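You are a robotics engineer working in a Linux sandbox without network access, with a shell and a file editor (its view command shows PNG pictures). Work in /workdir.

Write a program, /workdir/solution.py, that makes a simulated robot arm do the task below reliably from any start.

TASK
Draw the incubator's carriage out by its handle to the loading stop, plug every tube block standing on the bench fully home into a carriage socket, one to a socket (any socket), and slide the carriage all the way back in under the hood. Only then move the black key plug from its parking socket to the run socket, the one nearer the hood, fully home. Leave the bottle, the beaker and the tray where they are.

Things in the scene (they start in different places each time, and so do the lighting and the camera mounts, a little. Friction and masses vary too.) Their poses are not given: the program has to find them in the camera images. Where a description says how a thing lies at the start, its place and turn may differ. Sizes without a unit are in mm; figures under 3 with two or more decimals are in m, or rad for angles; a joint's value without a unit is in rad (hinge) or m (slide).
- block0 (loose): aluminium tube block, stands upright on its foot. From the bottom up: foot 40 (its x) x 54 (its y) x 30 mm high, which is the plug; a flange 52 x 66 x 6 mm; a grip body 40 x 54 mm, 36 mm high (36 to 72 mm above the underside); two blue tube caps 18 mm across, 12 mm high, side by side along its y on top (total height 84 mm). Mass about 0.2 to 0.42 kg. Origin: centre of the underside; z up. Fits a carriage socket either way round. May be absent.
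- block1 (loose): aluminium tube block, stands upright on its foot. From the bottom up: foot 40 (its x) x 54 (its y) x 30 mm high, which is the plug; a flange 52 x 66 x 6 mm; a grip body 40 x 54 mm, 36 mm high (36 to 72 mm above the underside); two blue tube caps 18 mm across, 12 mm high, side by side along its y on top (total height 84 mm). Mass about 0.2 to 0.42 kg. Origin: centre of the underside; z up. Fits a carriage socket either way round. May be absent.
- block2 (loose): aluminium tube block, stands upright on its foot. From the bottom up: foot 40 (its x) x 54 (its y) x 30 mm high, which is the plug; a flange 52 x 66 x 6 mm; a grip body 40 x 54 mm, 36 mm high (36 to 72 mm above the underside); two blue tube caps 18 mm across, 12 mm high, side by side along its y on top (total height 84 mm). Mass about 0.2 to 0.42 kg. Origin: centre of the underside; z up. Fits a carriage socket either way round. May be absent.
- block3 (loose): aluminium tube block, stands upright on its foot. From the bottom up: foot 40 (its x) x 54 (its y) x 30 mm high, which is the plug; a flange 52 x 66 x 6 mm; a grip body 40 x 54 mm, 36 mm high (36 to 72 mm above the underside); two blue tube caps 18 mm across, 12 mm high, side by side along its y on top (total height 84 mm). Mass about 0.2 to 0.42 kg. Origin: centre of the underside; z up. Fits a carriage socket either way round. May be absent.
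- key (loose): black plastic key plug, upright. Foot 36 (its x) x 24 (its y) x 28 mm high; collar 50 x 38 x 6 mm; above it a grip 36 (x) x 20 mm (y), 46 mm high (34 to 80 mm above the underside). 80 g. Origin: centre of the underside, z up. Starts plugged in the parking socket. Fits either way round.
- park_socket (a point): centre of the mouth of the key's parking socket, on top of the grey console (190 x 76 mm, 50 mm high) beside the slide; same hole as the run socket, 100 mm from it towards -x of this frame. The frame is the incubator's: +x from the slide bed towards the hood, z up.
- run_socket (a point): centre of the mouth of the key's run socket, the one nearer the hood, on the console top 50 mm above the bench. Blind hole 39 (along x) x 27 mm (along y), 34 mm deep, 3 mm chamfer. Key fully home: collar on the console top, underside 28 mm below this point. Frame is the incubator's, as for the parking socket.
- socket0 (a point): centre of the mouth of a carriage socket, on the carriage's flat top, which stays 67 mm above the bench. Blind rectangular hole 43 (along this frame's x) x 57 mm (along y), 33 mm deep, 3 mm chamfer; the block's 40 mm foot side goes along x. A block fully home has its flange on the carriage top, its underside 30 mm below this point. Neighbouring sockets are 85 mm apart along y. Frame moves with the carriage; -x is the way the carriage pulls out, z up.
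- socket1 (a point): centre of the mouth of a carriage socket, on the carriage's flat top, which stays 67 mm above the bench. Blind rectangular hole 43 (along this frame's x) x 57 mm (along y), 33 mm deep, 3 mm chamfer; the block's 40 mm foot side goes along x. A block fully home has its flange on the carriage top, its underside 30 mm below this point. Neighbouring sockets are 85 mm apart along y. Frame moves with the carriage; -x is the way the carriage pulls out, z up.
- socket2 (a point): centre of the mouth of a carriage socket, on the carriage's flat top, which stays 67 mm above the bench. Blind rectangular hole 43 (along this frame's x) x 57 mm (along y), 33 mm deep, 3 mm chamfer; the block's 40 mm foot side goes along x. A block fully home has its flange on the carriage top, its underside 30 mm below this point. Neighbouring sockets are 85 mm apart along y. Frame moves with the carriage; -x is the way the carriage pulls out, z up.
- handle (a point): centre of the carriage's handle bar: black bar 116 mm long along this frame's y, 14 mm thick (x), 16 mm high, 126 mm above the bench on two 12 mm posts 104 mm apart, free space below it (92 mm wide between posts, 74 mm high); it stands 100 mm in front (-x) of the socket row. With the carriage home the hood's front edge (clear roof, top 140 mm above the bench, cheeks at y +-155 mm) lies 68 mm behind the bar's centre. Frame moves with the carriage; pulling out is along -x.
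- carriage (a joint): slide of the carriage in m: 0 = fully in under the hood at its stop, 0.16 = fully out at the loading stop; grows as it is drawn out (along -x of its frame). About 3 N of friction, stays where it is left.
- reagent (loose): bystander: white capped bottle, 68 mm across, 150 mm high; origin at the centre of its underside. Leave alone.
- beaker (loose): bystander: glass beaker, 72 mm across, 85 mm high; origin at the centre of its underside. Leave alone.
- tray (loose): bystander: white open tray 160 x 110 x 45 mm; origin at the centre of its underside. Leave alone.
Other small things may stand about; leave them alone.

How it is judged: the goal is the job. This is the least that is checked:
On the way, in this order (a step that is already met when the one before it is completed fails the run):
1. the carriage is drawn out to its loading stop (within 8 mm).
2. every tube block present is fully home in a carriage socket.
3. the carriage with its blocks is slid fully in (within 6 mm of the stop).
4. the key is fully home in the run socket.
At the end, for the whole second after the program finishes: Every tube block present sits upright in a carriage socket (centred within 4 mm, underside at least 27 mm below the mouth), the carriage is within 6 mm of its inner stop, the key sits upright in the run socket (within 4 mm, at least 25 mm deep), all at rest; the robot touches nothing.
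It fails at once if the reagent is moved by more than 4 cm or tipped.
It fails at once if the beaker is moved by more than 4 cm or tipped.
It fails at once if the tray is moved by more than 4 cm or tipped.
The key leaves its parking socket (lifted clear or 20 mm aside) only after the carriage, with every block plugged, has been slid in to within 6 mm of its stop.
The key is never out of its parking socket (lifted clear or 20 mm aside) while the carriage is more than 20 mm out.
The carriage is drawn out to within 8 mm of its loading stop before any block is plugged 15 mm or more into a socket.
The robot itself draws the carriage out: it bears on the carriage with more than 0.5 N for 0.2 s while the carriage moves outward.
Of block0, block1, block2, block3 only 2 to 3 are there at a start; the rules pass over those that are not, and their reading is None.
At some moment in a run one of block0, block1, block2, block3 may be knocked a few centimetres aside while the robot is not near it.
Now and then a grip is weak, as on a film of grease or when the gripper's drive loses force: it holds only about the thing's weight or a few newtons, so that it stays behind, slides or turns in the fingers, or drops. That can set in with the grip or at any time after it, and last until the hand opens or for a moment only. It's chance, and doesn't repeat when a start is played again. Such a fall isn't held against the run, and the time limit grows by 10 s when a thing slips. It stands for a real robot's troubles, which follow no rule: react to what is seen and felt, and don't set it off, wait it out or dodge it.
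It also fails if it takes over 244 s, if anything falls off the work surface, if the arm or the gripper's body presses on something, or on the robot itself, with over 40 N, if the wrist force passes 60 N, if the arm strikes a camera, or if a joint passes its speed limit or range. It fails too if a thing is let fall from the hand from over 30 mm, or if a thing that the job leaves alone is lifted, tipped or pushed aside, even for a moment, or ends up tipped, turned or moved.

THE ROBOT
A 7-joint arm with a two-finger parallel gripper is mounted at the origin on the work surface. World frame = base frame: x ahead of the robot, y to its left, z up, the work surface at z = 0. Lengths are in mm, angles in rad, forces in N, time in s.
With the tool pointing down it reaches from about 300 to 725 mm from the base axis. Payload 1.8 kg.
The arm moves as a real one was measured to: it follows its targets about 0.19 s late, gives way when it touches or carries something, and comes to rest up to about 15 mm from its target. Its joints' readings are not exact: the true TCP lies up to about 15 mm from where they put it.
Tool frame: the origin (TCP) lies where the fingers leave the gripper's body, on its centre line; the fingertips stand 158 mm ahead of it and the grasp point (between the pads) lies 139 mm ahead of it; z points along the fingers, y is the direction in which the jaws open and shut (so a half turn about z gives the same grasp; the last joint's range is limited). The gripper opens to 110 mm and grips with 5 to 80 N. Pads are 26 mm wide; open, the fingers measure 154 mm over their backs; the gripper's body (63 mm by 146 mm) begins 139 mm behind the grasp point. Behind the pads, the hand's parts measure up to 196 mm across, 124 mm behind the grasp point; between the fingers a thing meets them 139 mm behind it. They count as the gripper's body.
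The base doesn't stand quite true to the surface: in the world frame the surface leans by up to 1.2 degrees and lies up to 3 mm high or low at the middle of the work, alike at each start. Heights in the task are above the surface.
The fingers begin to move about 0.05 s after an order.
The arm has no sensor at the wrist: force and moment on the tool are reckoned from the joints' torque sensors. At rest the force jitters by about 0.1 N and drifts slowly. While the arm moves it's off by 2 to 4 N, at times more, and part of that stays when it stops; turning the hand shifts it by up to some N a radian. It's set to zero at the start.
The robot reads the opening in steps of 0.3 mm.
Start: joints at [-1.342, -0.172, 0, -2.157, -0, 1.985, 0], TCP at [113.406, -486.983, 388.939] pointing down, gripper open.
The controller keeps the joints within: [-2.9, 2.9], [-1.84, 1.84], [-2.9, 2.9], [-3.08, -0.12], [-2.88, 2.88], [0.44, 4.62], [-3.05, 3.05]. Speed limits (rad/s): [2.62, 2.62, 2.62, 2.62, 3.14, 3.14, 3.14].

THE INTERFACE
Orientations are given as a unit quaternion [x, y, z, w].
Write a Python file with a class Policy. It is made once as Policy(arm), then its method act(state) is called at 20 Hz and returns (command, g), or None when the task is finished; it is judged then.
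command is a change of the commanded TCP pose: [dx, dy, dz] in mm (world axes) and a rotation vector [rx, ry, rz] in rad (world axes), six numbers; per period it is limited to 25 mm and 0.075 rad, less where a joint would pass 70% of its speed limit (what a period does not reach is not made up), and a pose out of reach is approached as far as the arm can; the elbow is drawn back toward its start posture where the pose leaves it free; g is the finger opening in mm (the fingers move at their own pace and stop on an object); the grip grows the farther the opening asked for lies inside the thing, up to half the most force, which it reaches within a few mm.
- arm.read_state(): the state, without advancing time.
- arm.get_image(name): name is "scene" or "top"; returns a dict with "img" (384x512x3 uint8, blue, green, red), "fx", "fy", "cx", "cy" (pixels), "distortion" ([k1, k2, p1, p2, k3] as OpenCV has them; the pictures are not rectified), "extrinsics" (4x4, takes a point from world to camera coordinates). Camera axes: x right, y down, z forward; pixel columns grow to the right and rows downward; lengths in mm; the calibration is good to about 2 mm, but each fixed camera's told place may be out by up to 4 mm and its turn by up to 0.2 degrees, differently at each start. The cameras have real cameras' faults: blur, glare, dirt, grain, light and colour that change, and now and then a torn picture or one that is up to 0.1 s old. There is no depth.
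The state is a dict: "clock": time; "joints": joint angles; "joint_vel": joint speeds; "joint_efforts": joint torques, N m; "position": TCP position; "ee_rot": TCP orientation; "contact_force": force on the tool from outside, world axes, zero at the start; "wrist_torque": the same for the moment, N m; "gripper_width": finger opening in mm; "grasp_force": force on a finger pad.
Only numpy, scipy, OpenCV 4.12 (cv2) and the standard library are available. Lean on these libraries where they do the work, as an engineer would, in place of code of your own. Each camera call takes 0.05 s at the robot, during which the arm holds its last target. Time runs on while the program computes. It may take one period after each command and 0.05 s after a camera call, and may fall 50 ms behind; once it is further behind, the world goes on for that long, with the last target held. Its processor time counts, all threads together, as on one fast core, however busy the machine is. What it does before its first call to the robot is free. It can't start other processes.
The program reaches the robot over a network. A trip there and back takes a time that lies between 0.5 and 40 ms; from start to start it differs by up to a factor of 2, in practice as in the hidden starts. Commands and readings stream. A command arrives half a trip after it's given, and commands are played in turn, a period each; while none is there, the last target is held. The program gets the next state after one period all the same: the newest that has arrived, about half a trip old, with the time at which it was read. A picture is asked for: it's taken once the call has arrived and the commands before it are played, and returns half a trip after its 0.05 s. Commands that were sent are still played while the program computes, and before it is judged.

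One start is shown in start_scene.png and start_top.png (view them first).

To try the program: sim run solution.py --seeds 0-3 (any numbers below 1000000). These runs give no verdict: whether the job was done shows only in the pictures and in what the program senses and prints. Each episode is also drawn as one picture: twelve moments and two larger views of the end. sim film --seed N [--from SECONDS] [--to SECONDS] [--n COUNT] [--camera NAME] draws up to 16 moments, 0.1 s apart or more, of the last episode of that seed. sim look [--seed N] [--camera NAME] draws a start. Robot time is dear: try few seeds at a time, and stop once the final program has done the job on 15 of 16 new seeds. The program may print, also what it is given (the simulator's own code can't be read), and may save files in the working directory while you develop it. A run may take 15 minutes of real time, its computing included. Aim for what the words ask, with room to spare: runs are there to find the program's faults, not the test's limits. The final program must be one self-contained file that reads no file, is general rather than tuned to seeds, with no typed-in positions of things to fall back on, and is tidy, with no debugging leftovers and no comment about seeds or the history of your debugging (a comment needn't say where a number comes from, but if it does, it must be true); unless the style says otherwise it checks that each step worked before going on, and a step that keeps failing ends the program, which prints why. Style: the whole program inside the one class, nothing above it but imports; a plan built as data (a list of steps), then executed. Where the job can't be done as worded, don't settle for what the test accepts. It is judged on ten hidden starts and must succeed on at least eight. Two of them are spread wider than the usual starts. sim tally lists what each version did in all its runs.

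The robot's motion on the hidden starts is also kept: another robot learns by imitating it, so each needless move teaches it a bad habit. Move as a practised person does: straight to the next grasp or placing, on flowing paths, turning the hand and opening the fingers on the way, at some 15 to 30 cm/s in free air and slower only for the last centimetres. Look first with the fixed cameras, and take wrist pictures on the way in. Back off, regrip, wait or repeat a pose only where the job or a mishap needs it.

View /workdir/start_scene.png

View /workdir/start_top.png

```bash
cd /workdir; ls -la; sim --help; sim run --help; sim look --help; sim film --help; nproc; python3 -c "import numpy,scipy,cv2;print(numpy.__version__,scipy.__version__,cv2.__version__)"; python3 -V; pip list 2>/dev/null
```

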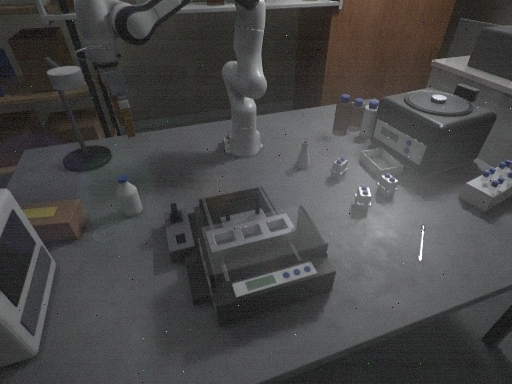

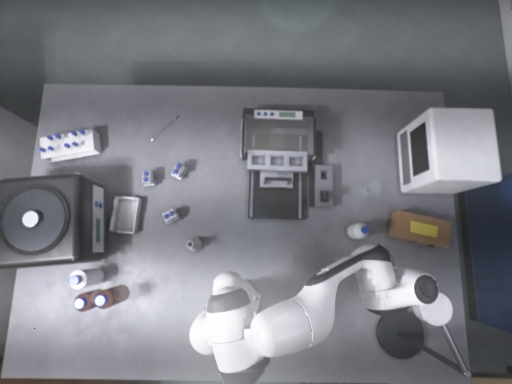

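```text
total 524
drwxr-xr-x  3 agent agent   4096 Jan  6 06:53 .
drwxr-xr-x 23 root  root    4096 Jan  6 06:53 ..
drwxr-xr-x  2 agent agent   4096 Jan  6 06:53 pics
-rw-r--r--  1 agent agent 317765 Jan  1  1970 start_scene.png
-rw-r--r--  1 agent agent 202383 Jan  1  1970 start_top.png
usage: sim [-h] {run,look,film,tally} ...

positional arguments:
  {run,look,film,tally}

options:
  -h, --help            show this help message and exit
usage: sim run [-h] [--seeds SEEDS] [--film] program

positional arguments:
  program

options:
  -h, --help     show this help message and exit
  --seeds SEEDS
  --film
usage: sim look [-h] [--seed SEED] [--camera CAMERA]

options:
  -h, --help       show this help message and exit
  --seed SEED
  --camera CAMERA
usage: sim film [-h] [--seed SEED] [--from START] [--to STOP] [--n N]
                [--camera CAMERA]

options:
  -h, --help       show this help message and exit
  --seed SEED
  --from START
  --to STOP
  --n N
  --camera CAMERA
4
2.3.5 1.16.1 4.12.0
Python 3.13.15
```

```bash
cd /workdir; mkdir -p data; cat > grab.py <<'E'
import numpy as np, pickle, time, os
class Policy:
    def __init__(s, arm):
        s.arm=arm
    def act(s, st):
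        d={'state':st}
        for n in ('scene','top'):
            d[n]=[s.arm.get_image(n) for _ in range(6)]
        k=len([f for f in os.listdir('data') if f.startswith('g')])
        pickle.dump(d,open(f'data/g{k}_{os.getpid()}.pkl','wb'))
        print(k, st)
        for n in ('scene','top'):
            print({a:b for a,b in d[n][0].items() if a!='img'})
        return None
E
time sim run grab.py --seeds 0-1; ls data pics; sim look --seed 2; sim tally
```

```text
seed 0: ran (1.92 s)
  peaks (forces smoothed over 0.04 s; joint_speed as a share of its limit): {'wrist_N': 0.07, 'joint_speed': 0.0}
  printed:
    0 {'clock': 0.0, 'joints': array([-1.34200316e+00, -1.70287922e-01,  5.96856378e-06, -2.15628103e+00,
           -1.54488977e-08,  1.98495549e+00,  5.62781287e-06]), 'joint_vel': array([-0.00133701, -0.00126661, -0.00107645, -0.00053708,  0.0005553 ,
            0.00207429,  0.00112507]), 'joint_efforts': array([  0.21734288, -27.43213874,   0.08752079,  25.08761082,
             0.75676645,   2.59869065,   0.0567045 ]), 'position': array([ 113.45168486, -487.17419145,  388.41559579]), 'ee_rot': array([ 7.83199282e-01, -6.21770549e-01, -4.06653066e-04, -3.22177489e-04]), 'contact_force': array([0., 0., 0.]), 'wrist_torque': array([-0.00139752, -0.00090397, -0.0021021 ]), 'grasp_force': 0.0, 'gripper_width': 110.432}
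    {'fx': 309.36, 'fy': 308.93600000000004, 'cx': 262.17199999999997, 'cy': 195.292, 'distortion': array([0., 0., 0., 0., 0.]), 'extrinsics': array([[ 3.62573991e-01,  9.31909603e-01, -9.19746363e-03,
            -1.14891096e+02],
           [ 5.83568241e-01, -2.34718904e-01, -7.77402820e-01,
            -2.08280756e+02],
           [-7.26627972e-01,  2.76498695e-01, -6.28935818e-01,
             1.48403266e+03],
           [ 0.00000000e+00,  0.00000000e+00,  0.00000000e+00,
             1.00000000e+00]])}
    {'fx': 313.136, 'fy': 312.77600000000007, 'cx': 255.148, 'cy': 190.724, 'distortion': array([-0.05472,  0.0615 ,  0.0004 ,  0.00075, -0.02051]), 'extrinsics': array([[-5.82270370e-03, -9.99898478e-01,  1.30049829e-02,
            -6.80981313e+01],
           [-9.81185230e-01,  3.20296572e-03, -1.93042185e-01,
             4.80974037e+02],
           [ 1.92980933e-01, -1.38843246e-02, -9.81104268e-01,
             1.34503105e+03],
           [ 0.00000000e+00,  0.00000000e+00,  0.00000000e+00,
             1.00000000e+00]])}
seed 1: ran (1.92 s)
  peaks (forces smoothed over 0.04 s; joint_speed as a share of its limit): {'wrist_N': 0.07, 'joint_speed': 0.0}
  printed:
    1 {'clock': 0.0, 'joints': array([-1.34199941e+00, -1.70284484e-01,  7.35963232e-07, -2.15628477e+00,
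            1.04446589e-06,  1.98496541e+00, -1.78843537e-06]), 'joint_vel': array([-0.0011506 , -0.00079322,  0.00135553,  0.00056567,  0.00071531,
            0.00110672,  0.00149027]), 'joint_efforts': array([  0.21860634, -27.42273742,   0.09204035,  25.09880204,
             0.76514103,   2.60230141,   0.0565573 ]), 'position': array([ 113.45133959, -487.17537426,  388.41298265]), 'ee_rot': array([ 7.83201018e-01, -6.21768363e-01, -4.04997066e-04, -3.22051152e-04]), 'contact_force': array([0., 0., 0.]), 'wrist_torque': array([ 0.00207437, -0.00474607,  0.00140417]), 'grasp_force': 0.0, 'gripper_width': 110.432}
    {'fx': 309.36, 'fy': 308.93600000000004, 'cx': 262.17199999999997, 'cy': 195.292, 'distortion': array([0., 0., 0., 0., 0.]), 'extrinsics': array([[ 3.90654599e-01,  9.20520960e-01, -5.49057542e-03,
            -1.36852447e+02],
           [ 5.54447749e-01, -2.40051790e-01, -7.96845551e-01,
            -1.94219006e+02],
           [-7.34831054e-01,  3.08247142e-01, -6.04158110e-01,
             1.47261341e+03],
           [ 0.00000000e+00,  0.00000000e+00,  0.00000000e+00,
             1.00000000e+00]])}
    {'fx': 313.136, 'fy': 312.77600000000007, 'cx': 255.148, 'cy': 190.724, 'distortion': array([-0.05472,  0.0615 ,  0.0004 ,  0.00075, -0.02051]), 'extrinsics': array([[-3.82196890e-02, -9.99261971e-01,  3.84293109e-03,
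            -3.88309803e+01],
           [-9.79156927e-01,  3.66824624e-02, -1.99765134e-01,
             4.81303689e+02],
           [ 1.99476734e-01, -1.13977939e-02, -9.79836274e-01,
             1.36723530e+03],
           [ 0.00000000e+00,  0.00000000e+00,  0.00000000e+00,
             1.00000000e+00]])}
2 run
data:
g0_886.pkl
g1_887.pkl

pics:
picture: /workdir/pics/look_1.png
version 1, grab.py: 2 runs, on seeds 0-1; peak wrist force 0 N, highest fall 0 mm, largest shift of a thing to be left alone 0 mm
The program as it stands hasn't run.

real	0m19.386s
user	0m0.039s
sys	0m0.012s
```

```bash
cd /workdir; cat > v.py <<'E'
import pickle,sys,cv2,numpy as np,glob
for k,f in enumerate(sorted(glob.glob('data/g*.pkl'))):
    d=pickle.load(open(f,'rb'))
    for n in('scene','top'):
        m=np.median([x['img'] for x in d[n]],0).astype(np.uint8)
        cv2.imwrite(f'pics/g{k}_{n}.png',cv2.resize(m,None,fx=3,fy=3,interpolation=cv2.INTER_CUBIC))
E
python3 v.py
```

View /workdir/pics/look_1.png

View /workdir/pics/g0_top.png

View /workdir/pics/g0_scene.png

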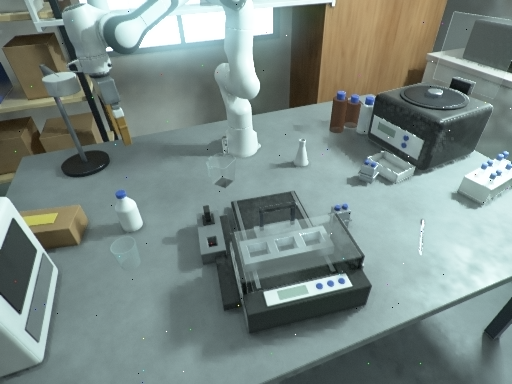

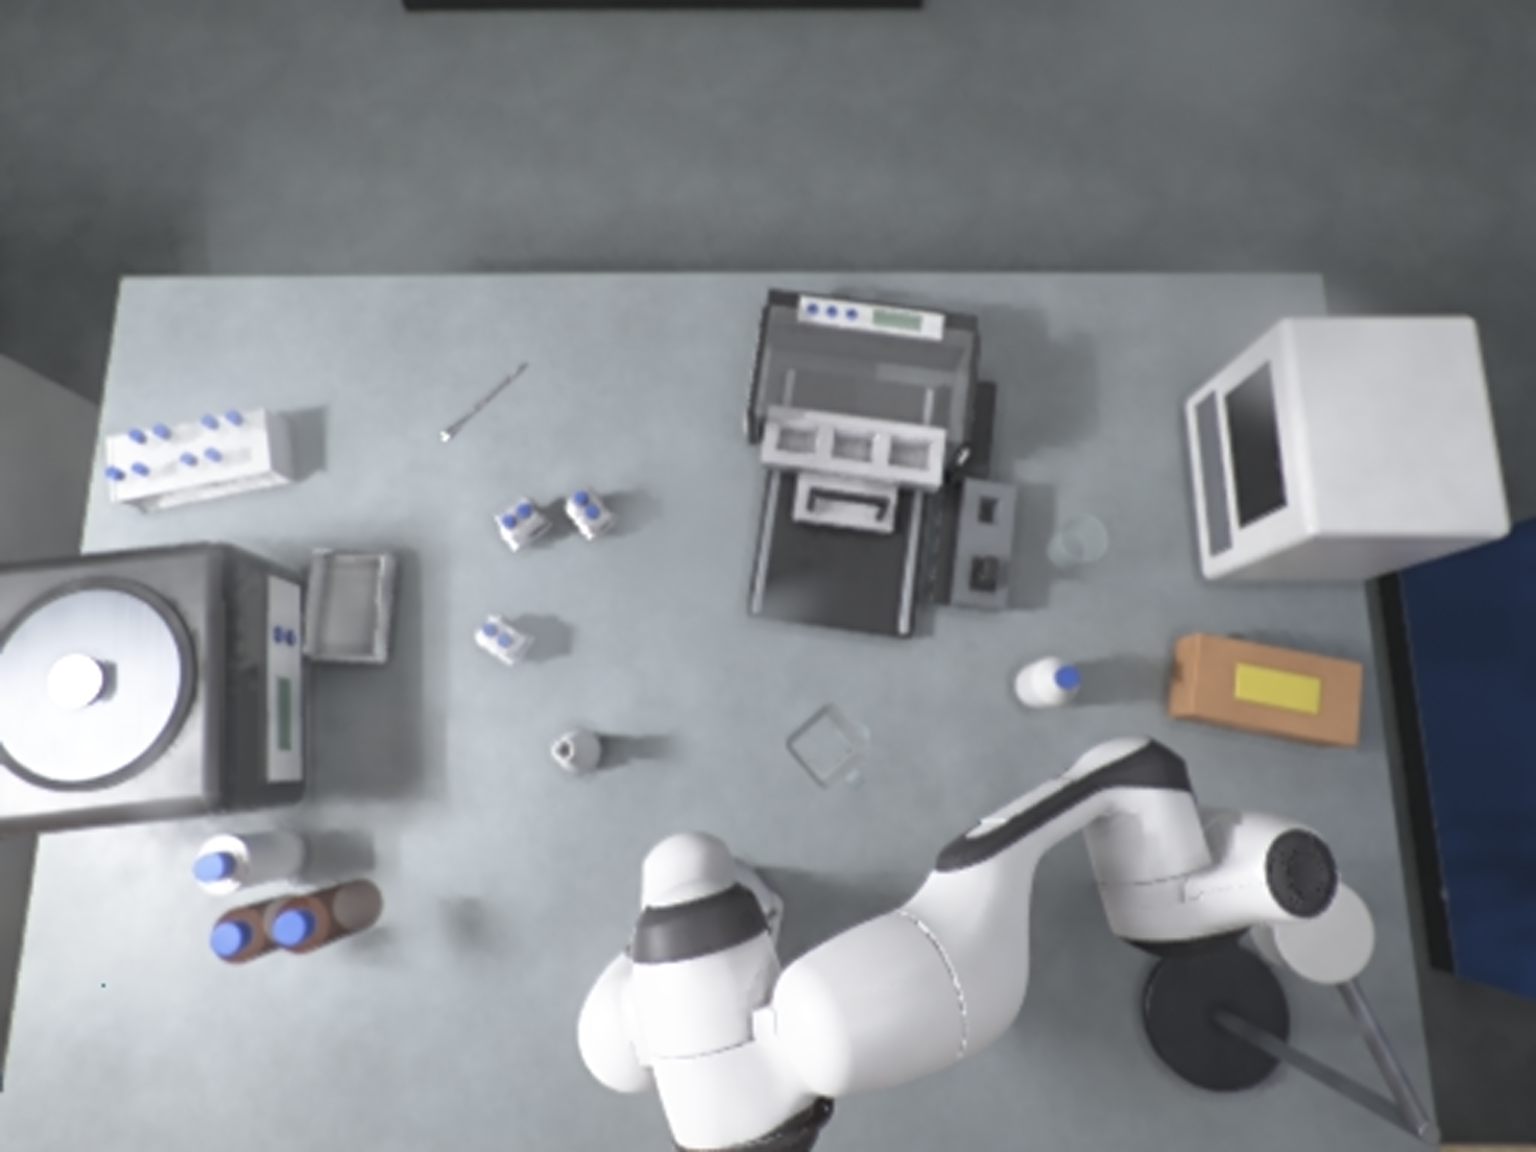

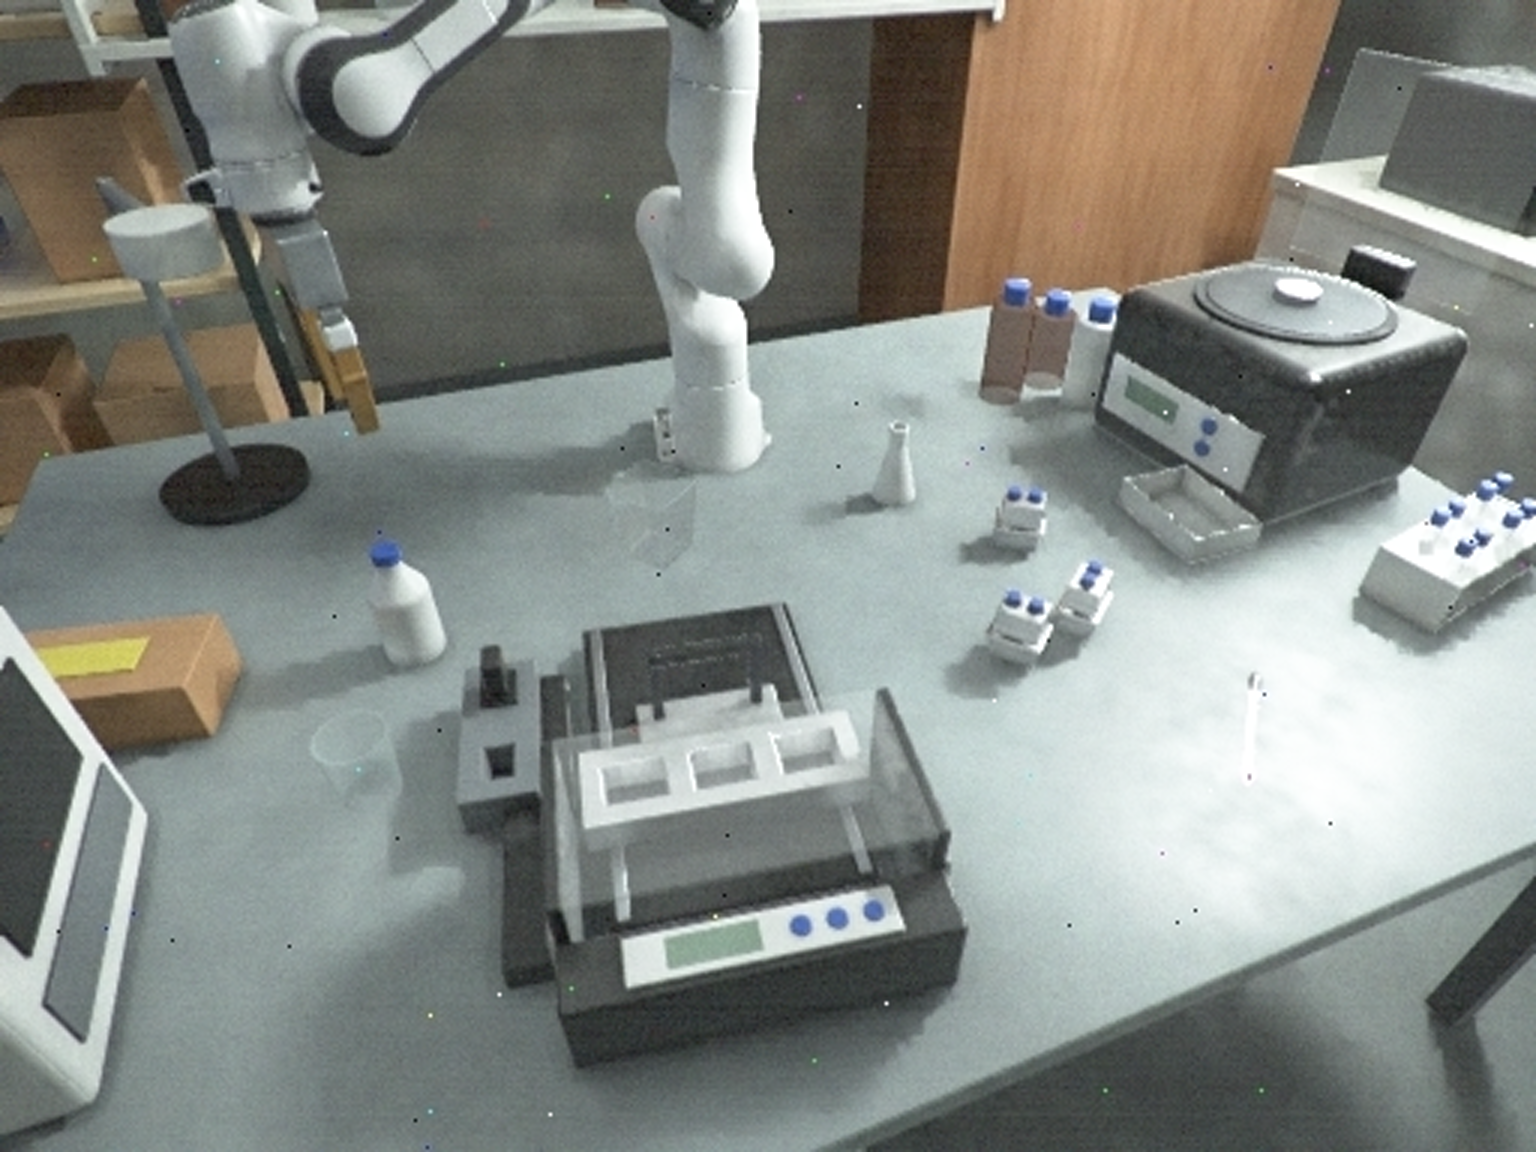

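```bash
cd /workdir; rm data/*; cat > grab.py <<'E'
import numpy as np, pickle, time, os
class Policy:
    def __init__(s, arm):
        s.arm=arm
    def act(s, st):
        d={'state':st}
        for n in ('scene','top'):
            d[n]=[s.arm.get_image(n) for _ in range(4)]
        k=len([f for f in os.listdir('data') if f.startswith('g')])
        pickle.dump(d,open(f'data/g{k:02d}_{os.getpid()}.pkl','wb'))
        print(k,os.getpid())
        return None
E
time sim run grab.py --seeds 0-15 | grep -v peaks | tr '\n' ' '; cat > v.py <<'E'
import pickle,sys,cv2,numpy as np,glob
F=sorted(glob.glob('data/g*.pkl'))
for n in('scene','top'):
  L=[]
  for k,f in enumerate(F):
    d=pickle.load(open(f,'rb'))
    m=np.median([x['img'] for x in d[n]],0).astype(np.uint8)
    cv2.putText(m,str(k),(5,20),0,.7,(0,0,255),2)
    L.append(m)
  cv2.imwrite(f'pics/all_{n}.png',np.vstack([np.hstack(L[i:i+4]) for i in range(0,16,4)]))
E
python3 v.py
```

View /workdir/pics/all_top.png

View /workdir/pics/all_scene.png

```text
seed 0: ran (1.71 s)   printed:     1 2441 seed 1: ran (1.72 s)   printed:     0 2442 seed 2: ran (1.71 s)   printed:     2 2440 seed 3: ran (1.72 s)   printed:     3 2443 seed 4: ran (1.72 s)   printed:     4 2992 seed 5: ran (1.71 s)   printed:     5 3174 seed 6: ran (1.72 s)   printed:     6 3686 seed 7: ran (1.72 s)   printed:     7 3817 seed 8: ran (1.72 s)   printed:     8 4944 seed 9: ran (1.72 s)   printed:     9 5039 seed 10: ran (1.72 s)   printed:     10 5591 seed 11: ran (1.72 s)   printed:     11 5768 seed 12: ran (1.72 s)   printed:     13 6601 seed 13: ran (1.71 s)   printed:     12 6929 seed 14: ran (1.71 s)   printed:     14 7463 seed 15: ran (1.72 s)   printed:     15 7658 16 run 

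real	1m12.084s
user	0m0.087s
sys	0m0.096s
```

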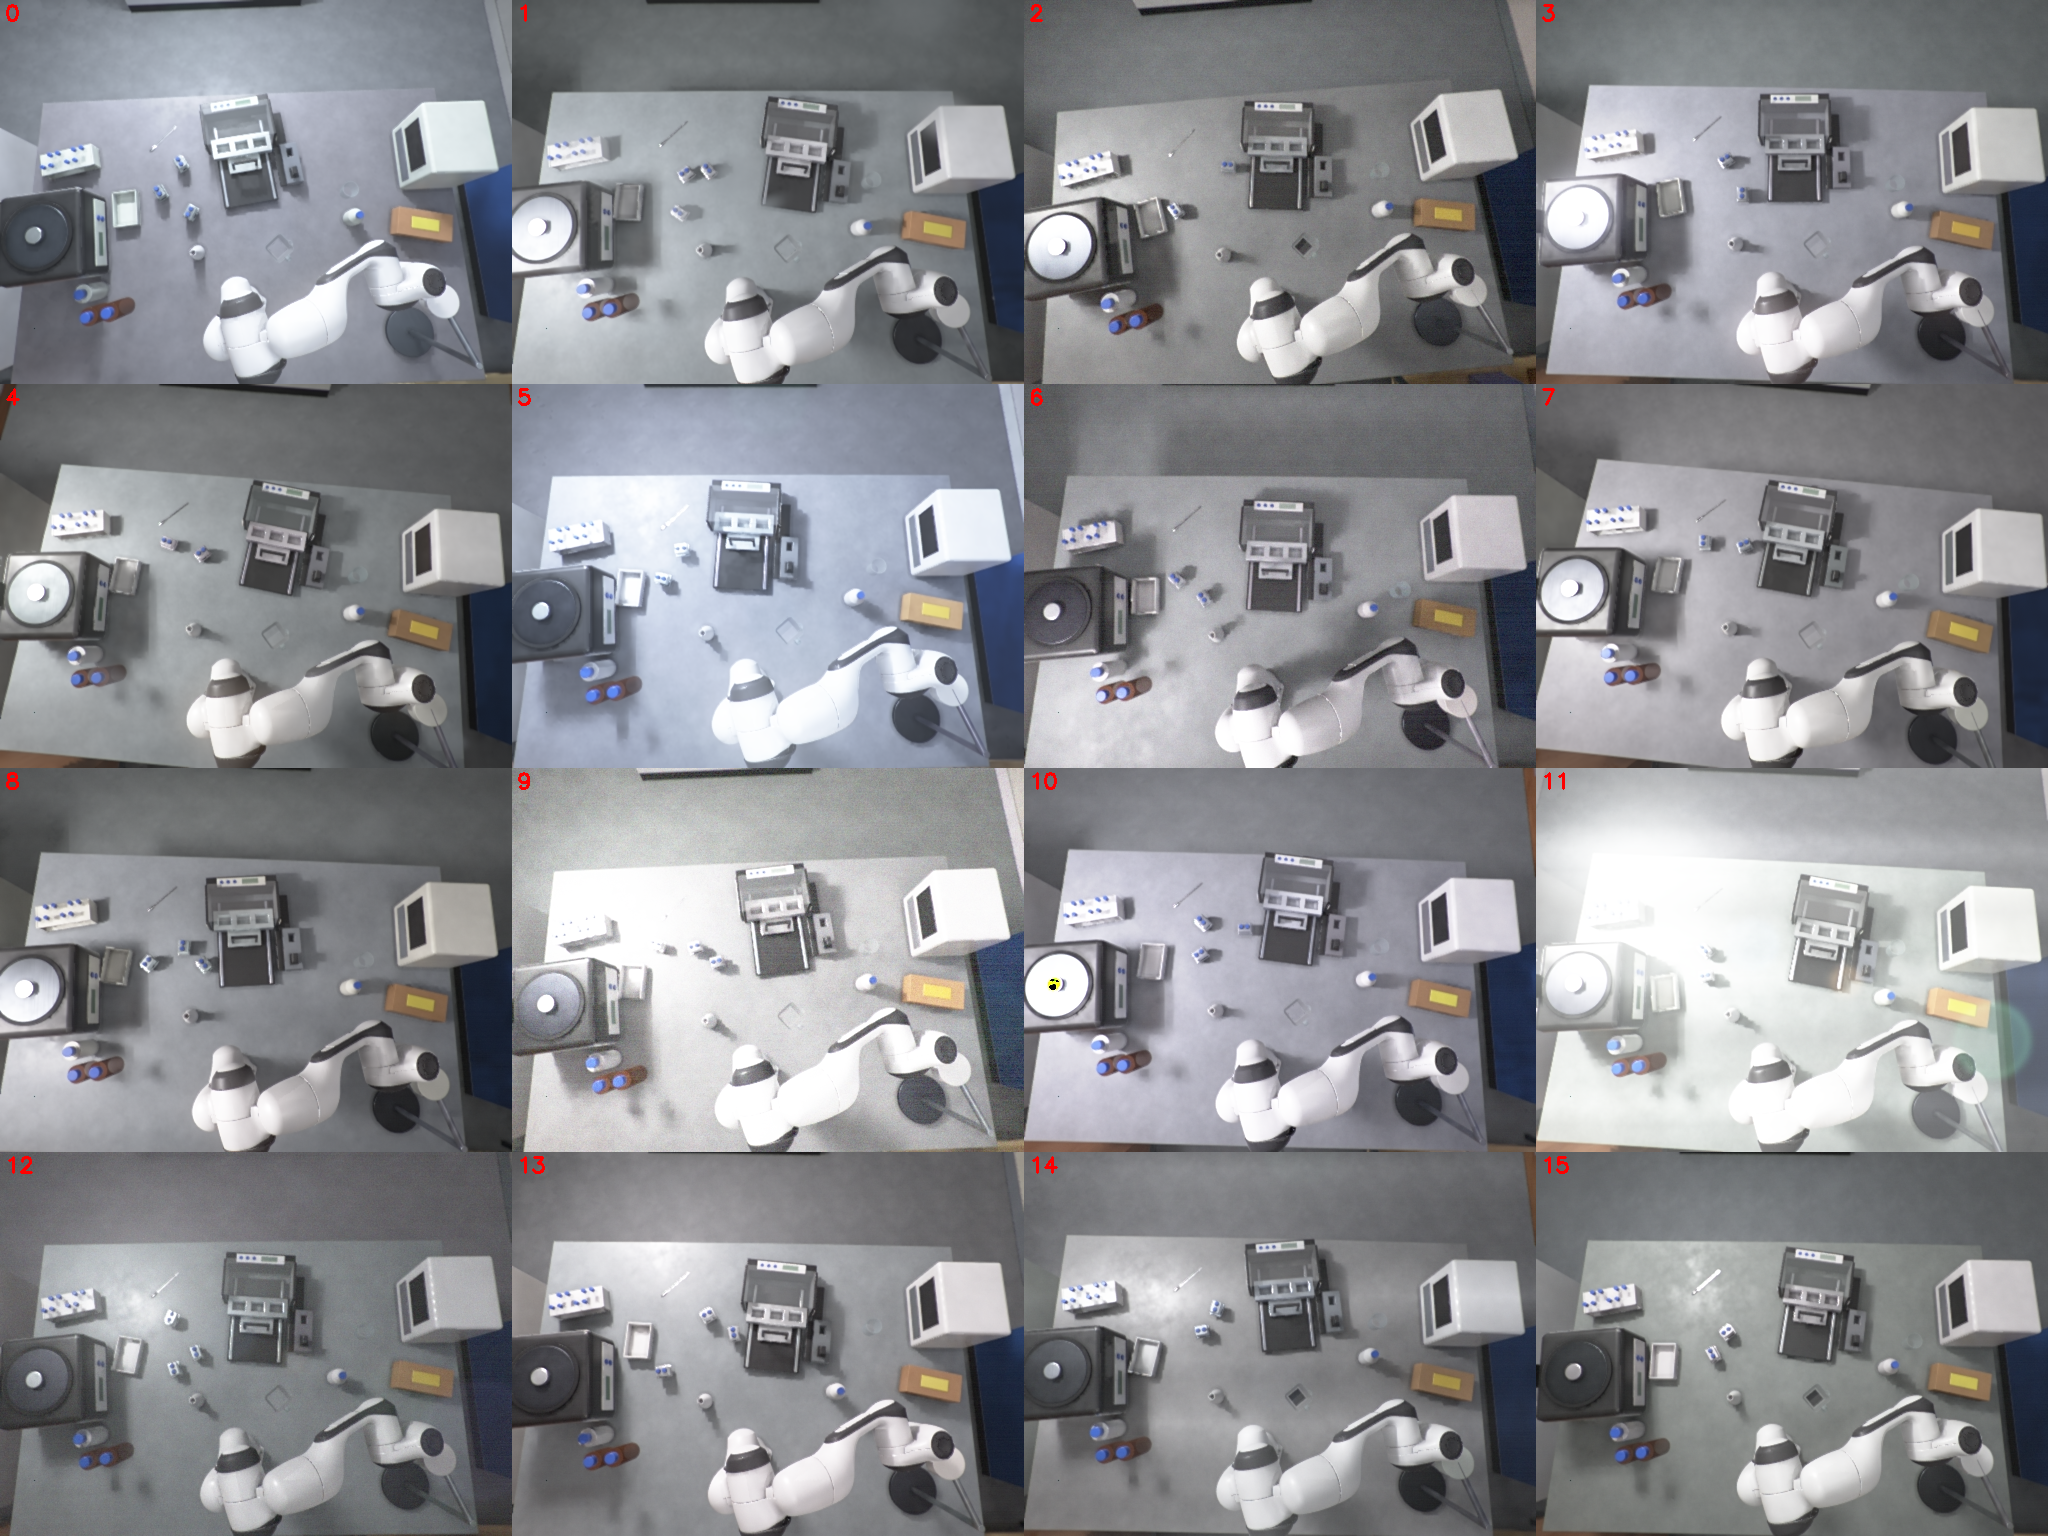

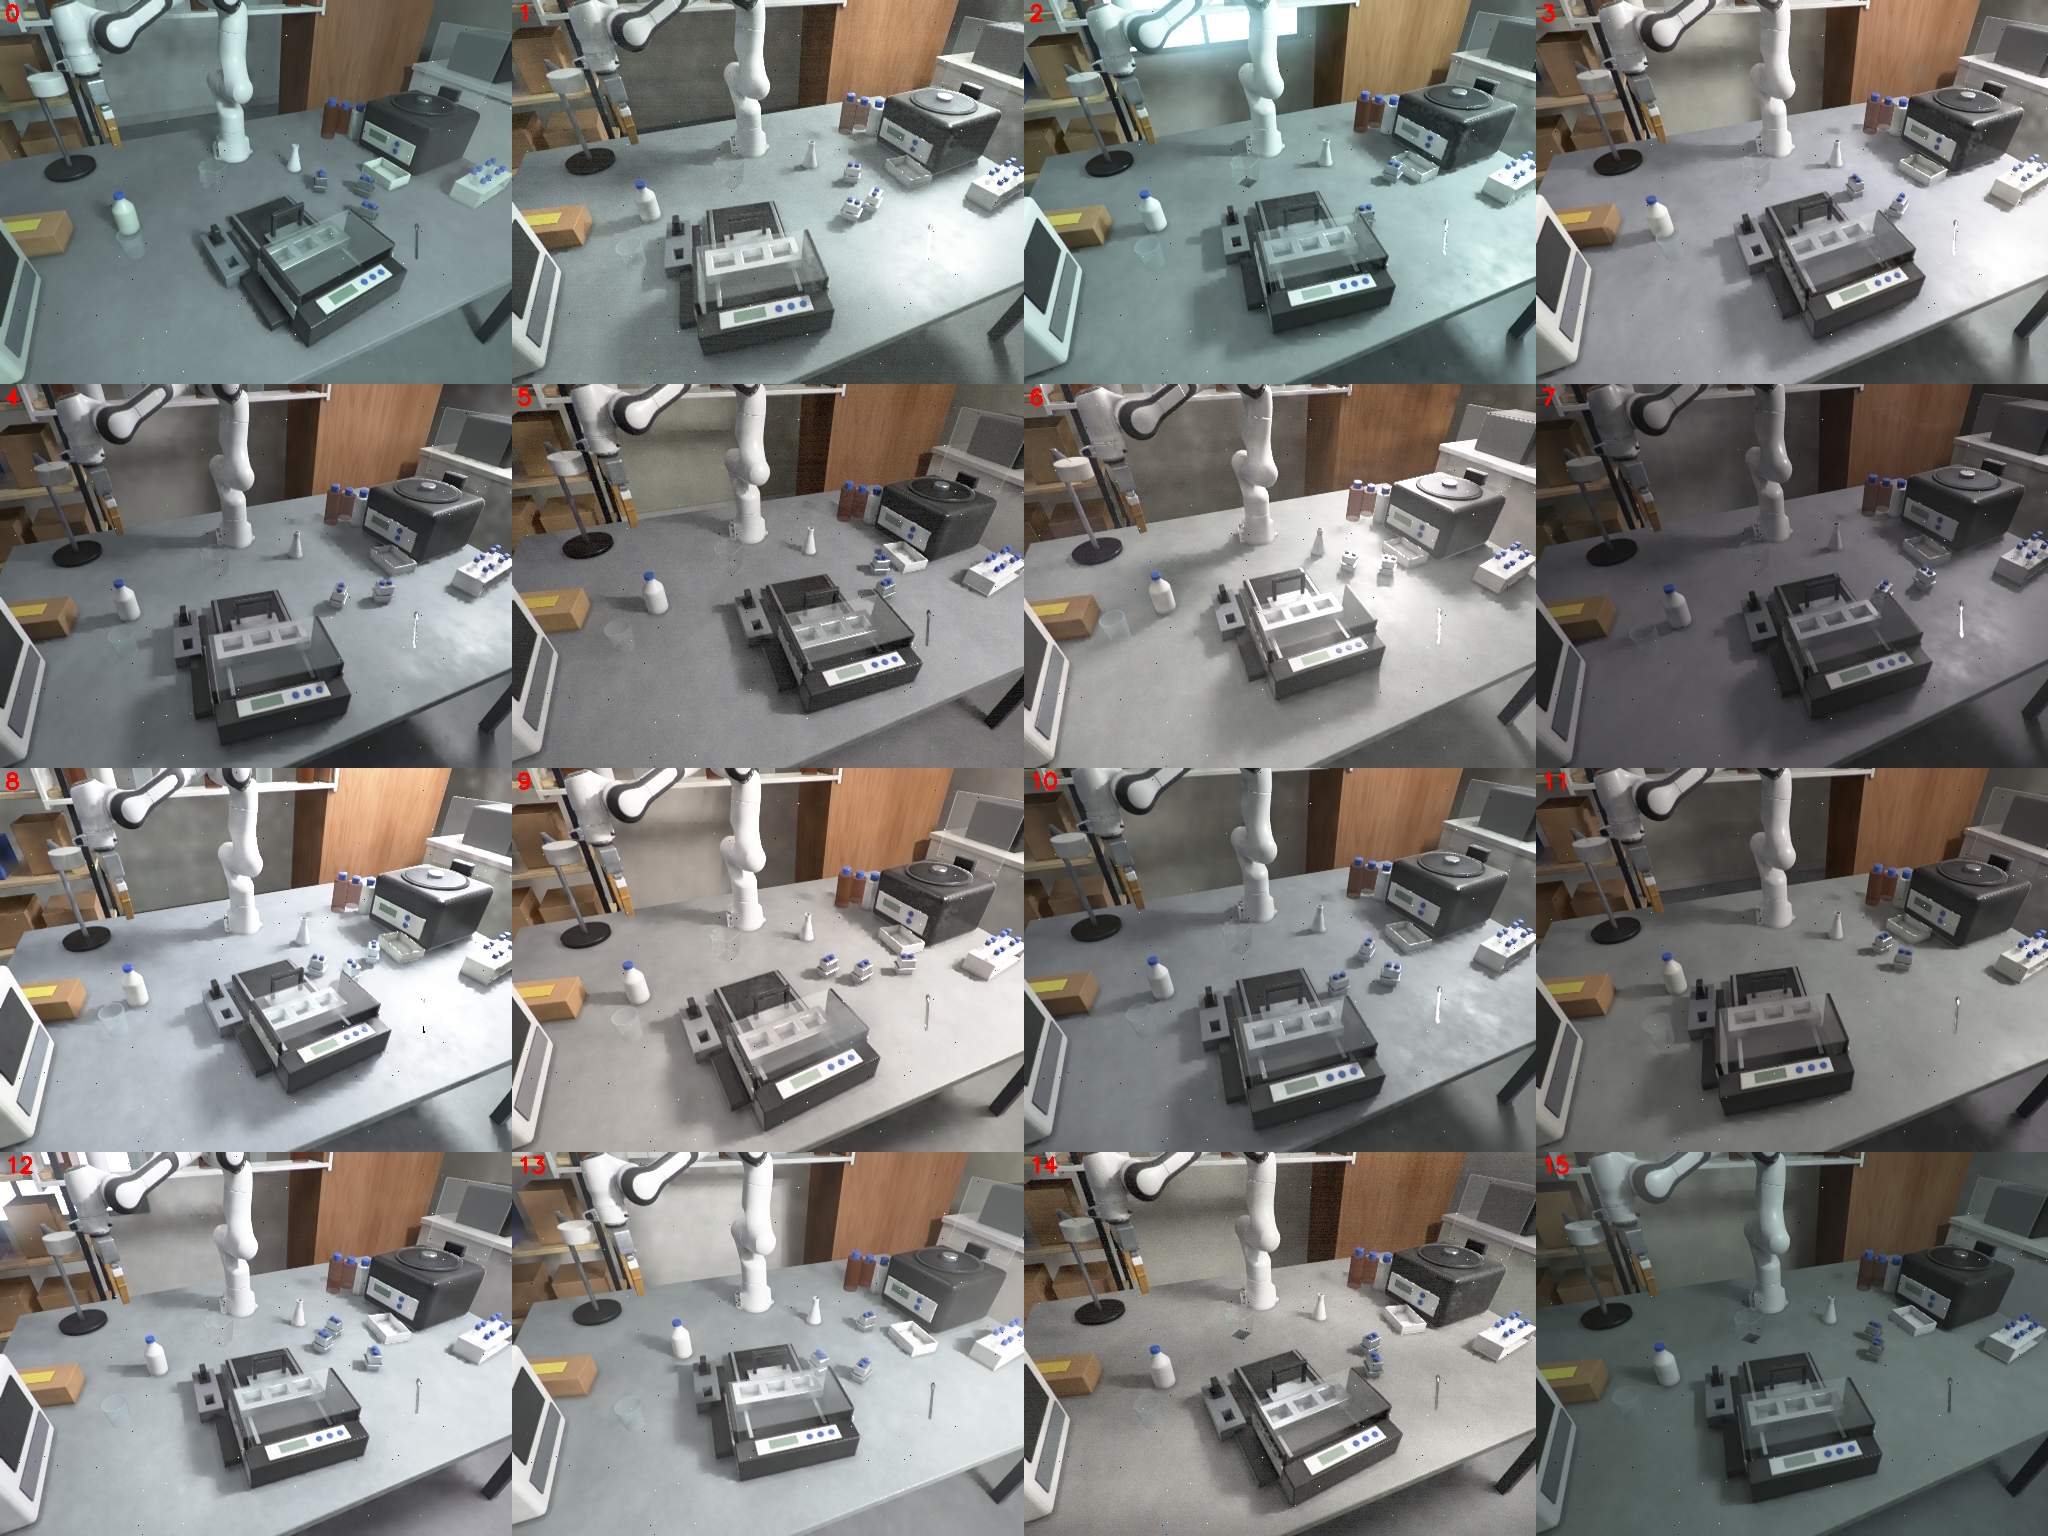

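```bash
cd /workdir; cat > lib.py <<'E'
import pickle,cv2,numpy as np,glob
F=sorted(glob.glob('data/g*.pkl'))
def load(k):
    d=pickle.load(open(F[k],'rb')); o={}
    for n in('scene','top'):
        c=dict(d[n][0]); c['img']=np.median([x['img'] for x in d[n]],0).astype(np.float32); c['raw']=[x['img'] for x in d[n]]; o[n]=c
    return o
def proj(c,P):
    P=np.asarray(P,float); E=c['extrinsics']; q=P@E[:3,:3].T+E[:3,3]
    x=q[...,0]/q[...,2];y=q[...,1]/q[...,2];k1,k2,p1,p2,k3=c['distortion'];r=x*x+y*y
    f=1+r*(k1+r*(k2+r*k3))
    return np.stack([c['fx']*(x*f+2*p1*x*y+p2*(r+2*x*x))+c['cx'],c['fy']*(y*f+p1*(r+2*y*y)+2*p2*x*y)+c['cy']],-1)
def ray(c,uv):
    K=np.array([[c['fx'],0,c['cx']],[0,c['fy'],c['cy']],[0,0,1]])
    n=cv2.undistortPoints(np.array(uv,float).reshape(-1,1,2),K,c['distortion']).reshape(-1,2)
    E=c['extrinsics'];o=-E[:3,:3].T@E[:3,3]
    return o,np.c_[n,np.ones(len(n))]@E[:3,:3]
def crop(c,u0,v0,w,h,s=8):
    im=np.clip(c['img'],0,255).astype(np.uint8)
    M=np.array([[s,0,-u0*s],[0,s,-v0*s]],float)
    return cv2.warpAffine(im,M,(w*s,h*s),flags=cv2.INTER_CUBIC)
E
python3 -c "
from lib import *
d=load(13)
for n in d:
  E=d[n]['extrinsics'];print(-E[:3,:3].T@E[:3,3])
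a=crop(d['top'],210,95,130,140,8);b=crop(d['scene'],170,180,180,160,7)
cv2.imwrite('pics/a.png',np.hstack([a,b]))
"
```

View /workdir/pics/a.png

```text
[1248.40042205 -348.04197072  767.93876751]
[ 216.62002626  -33.93704868 1428.79151002]
```

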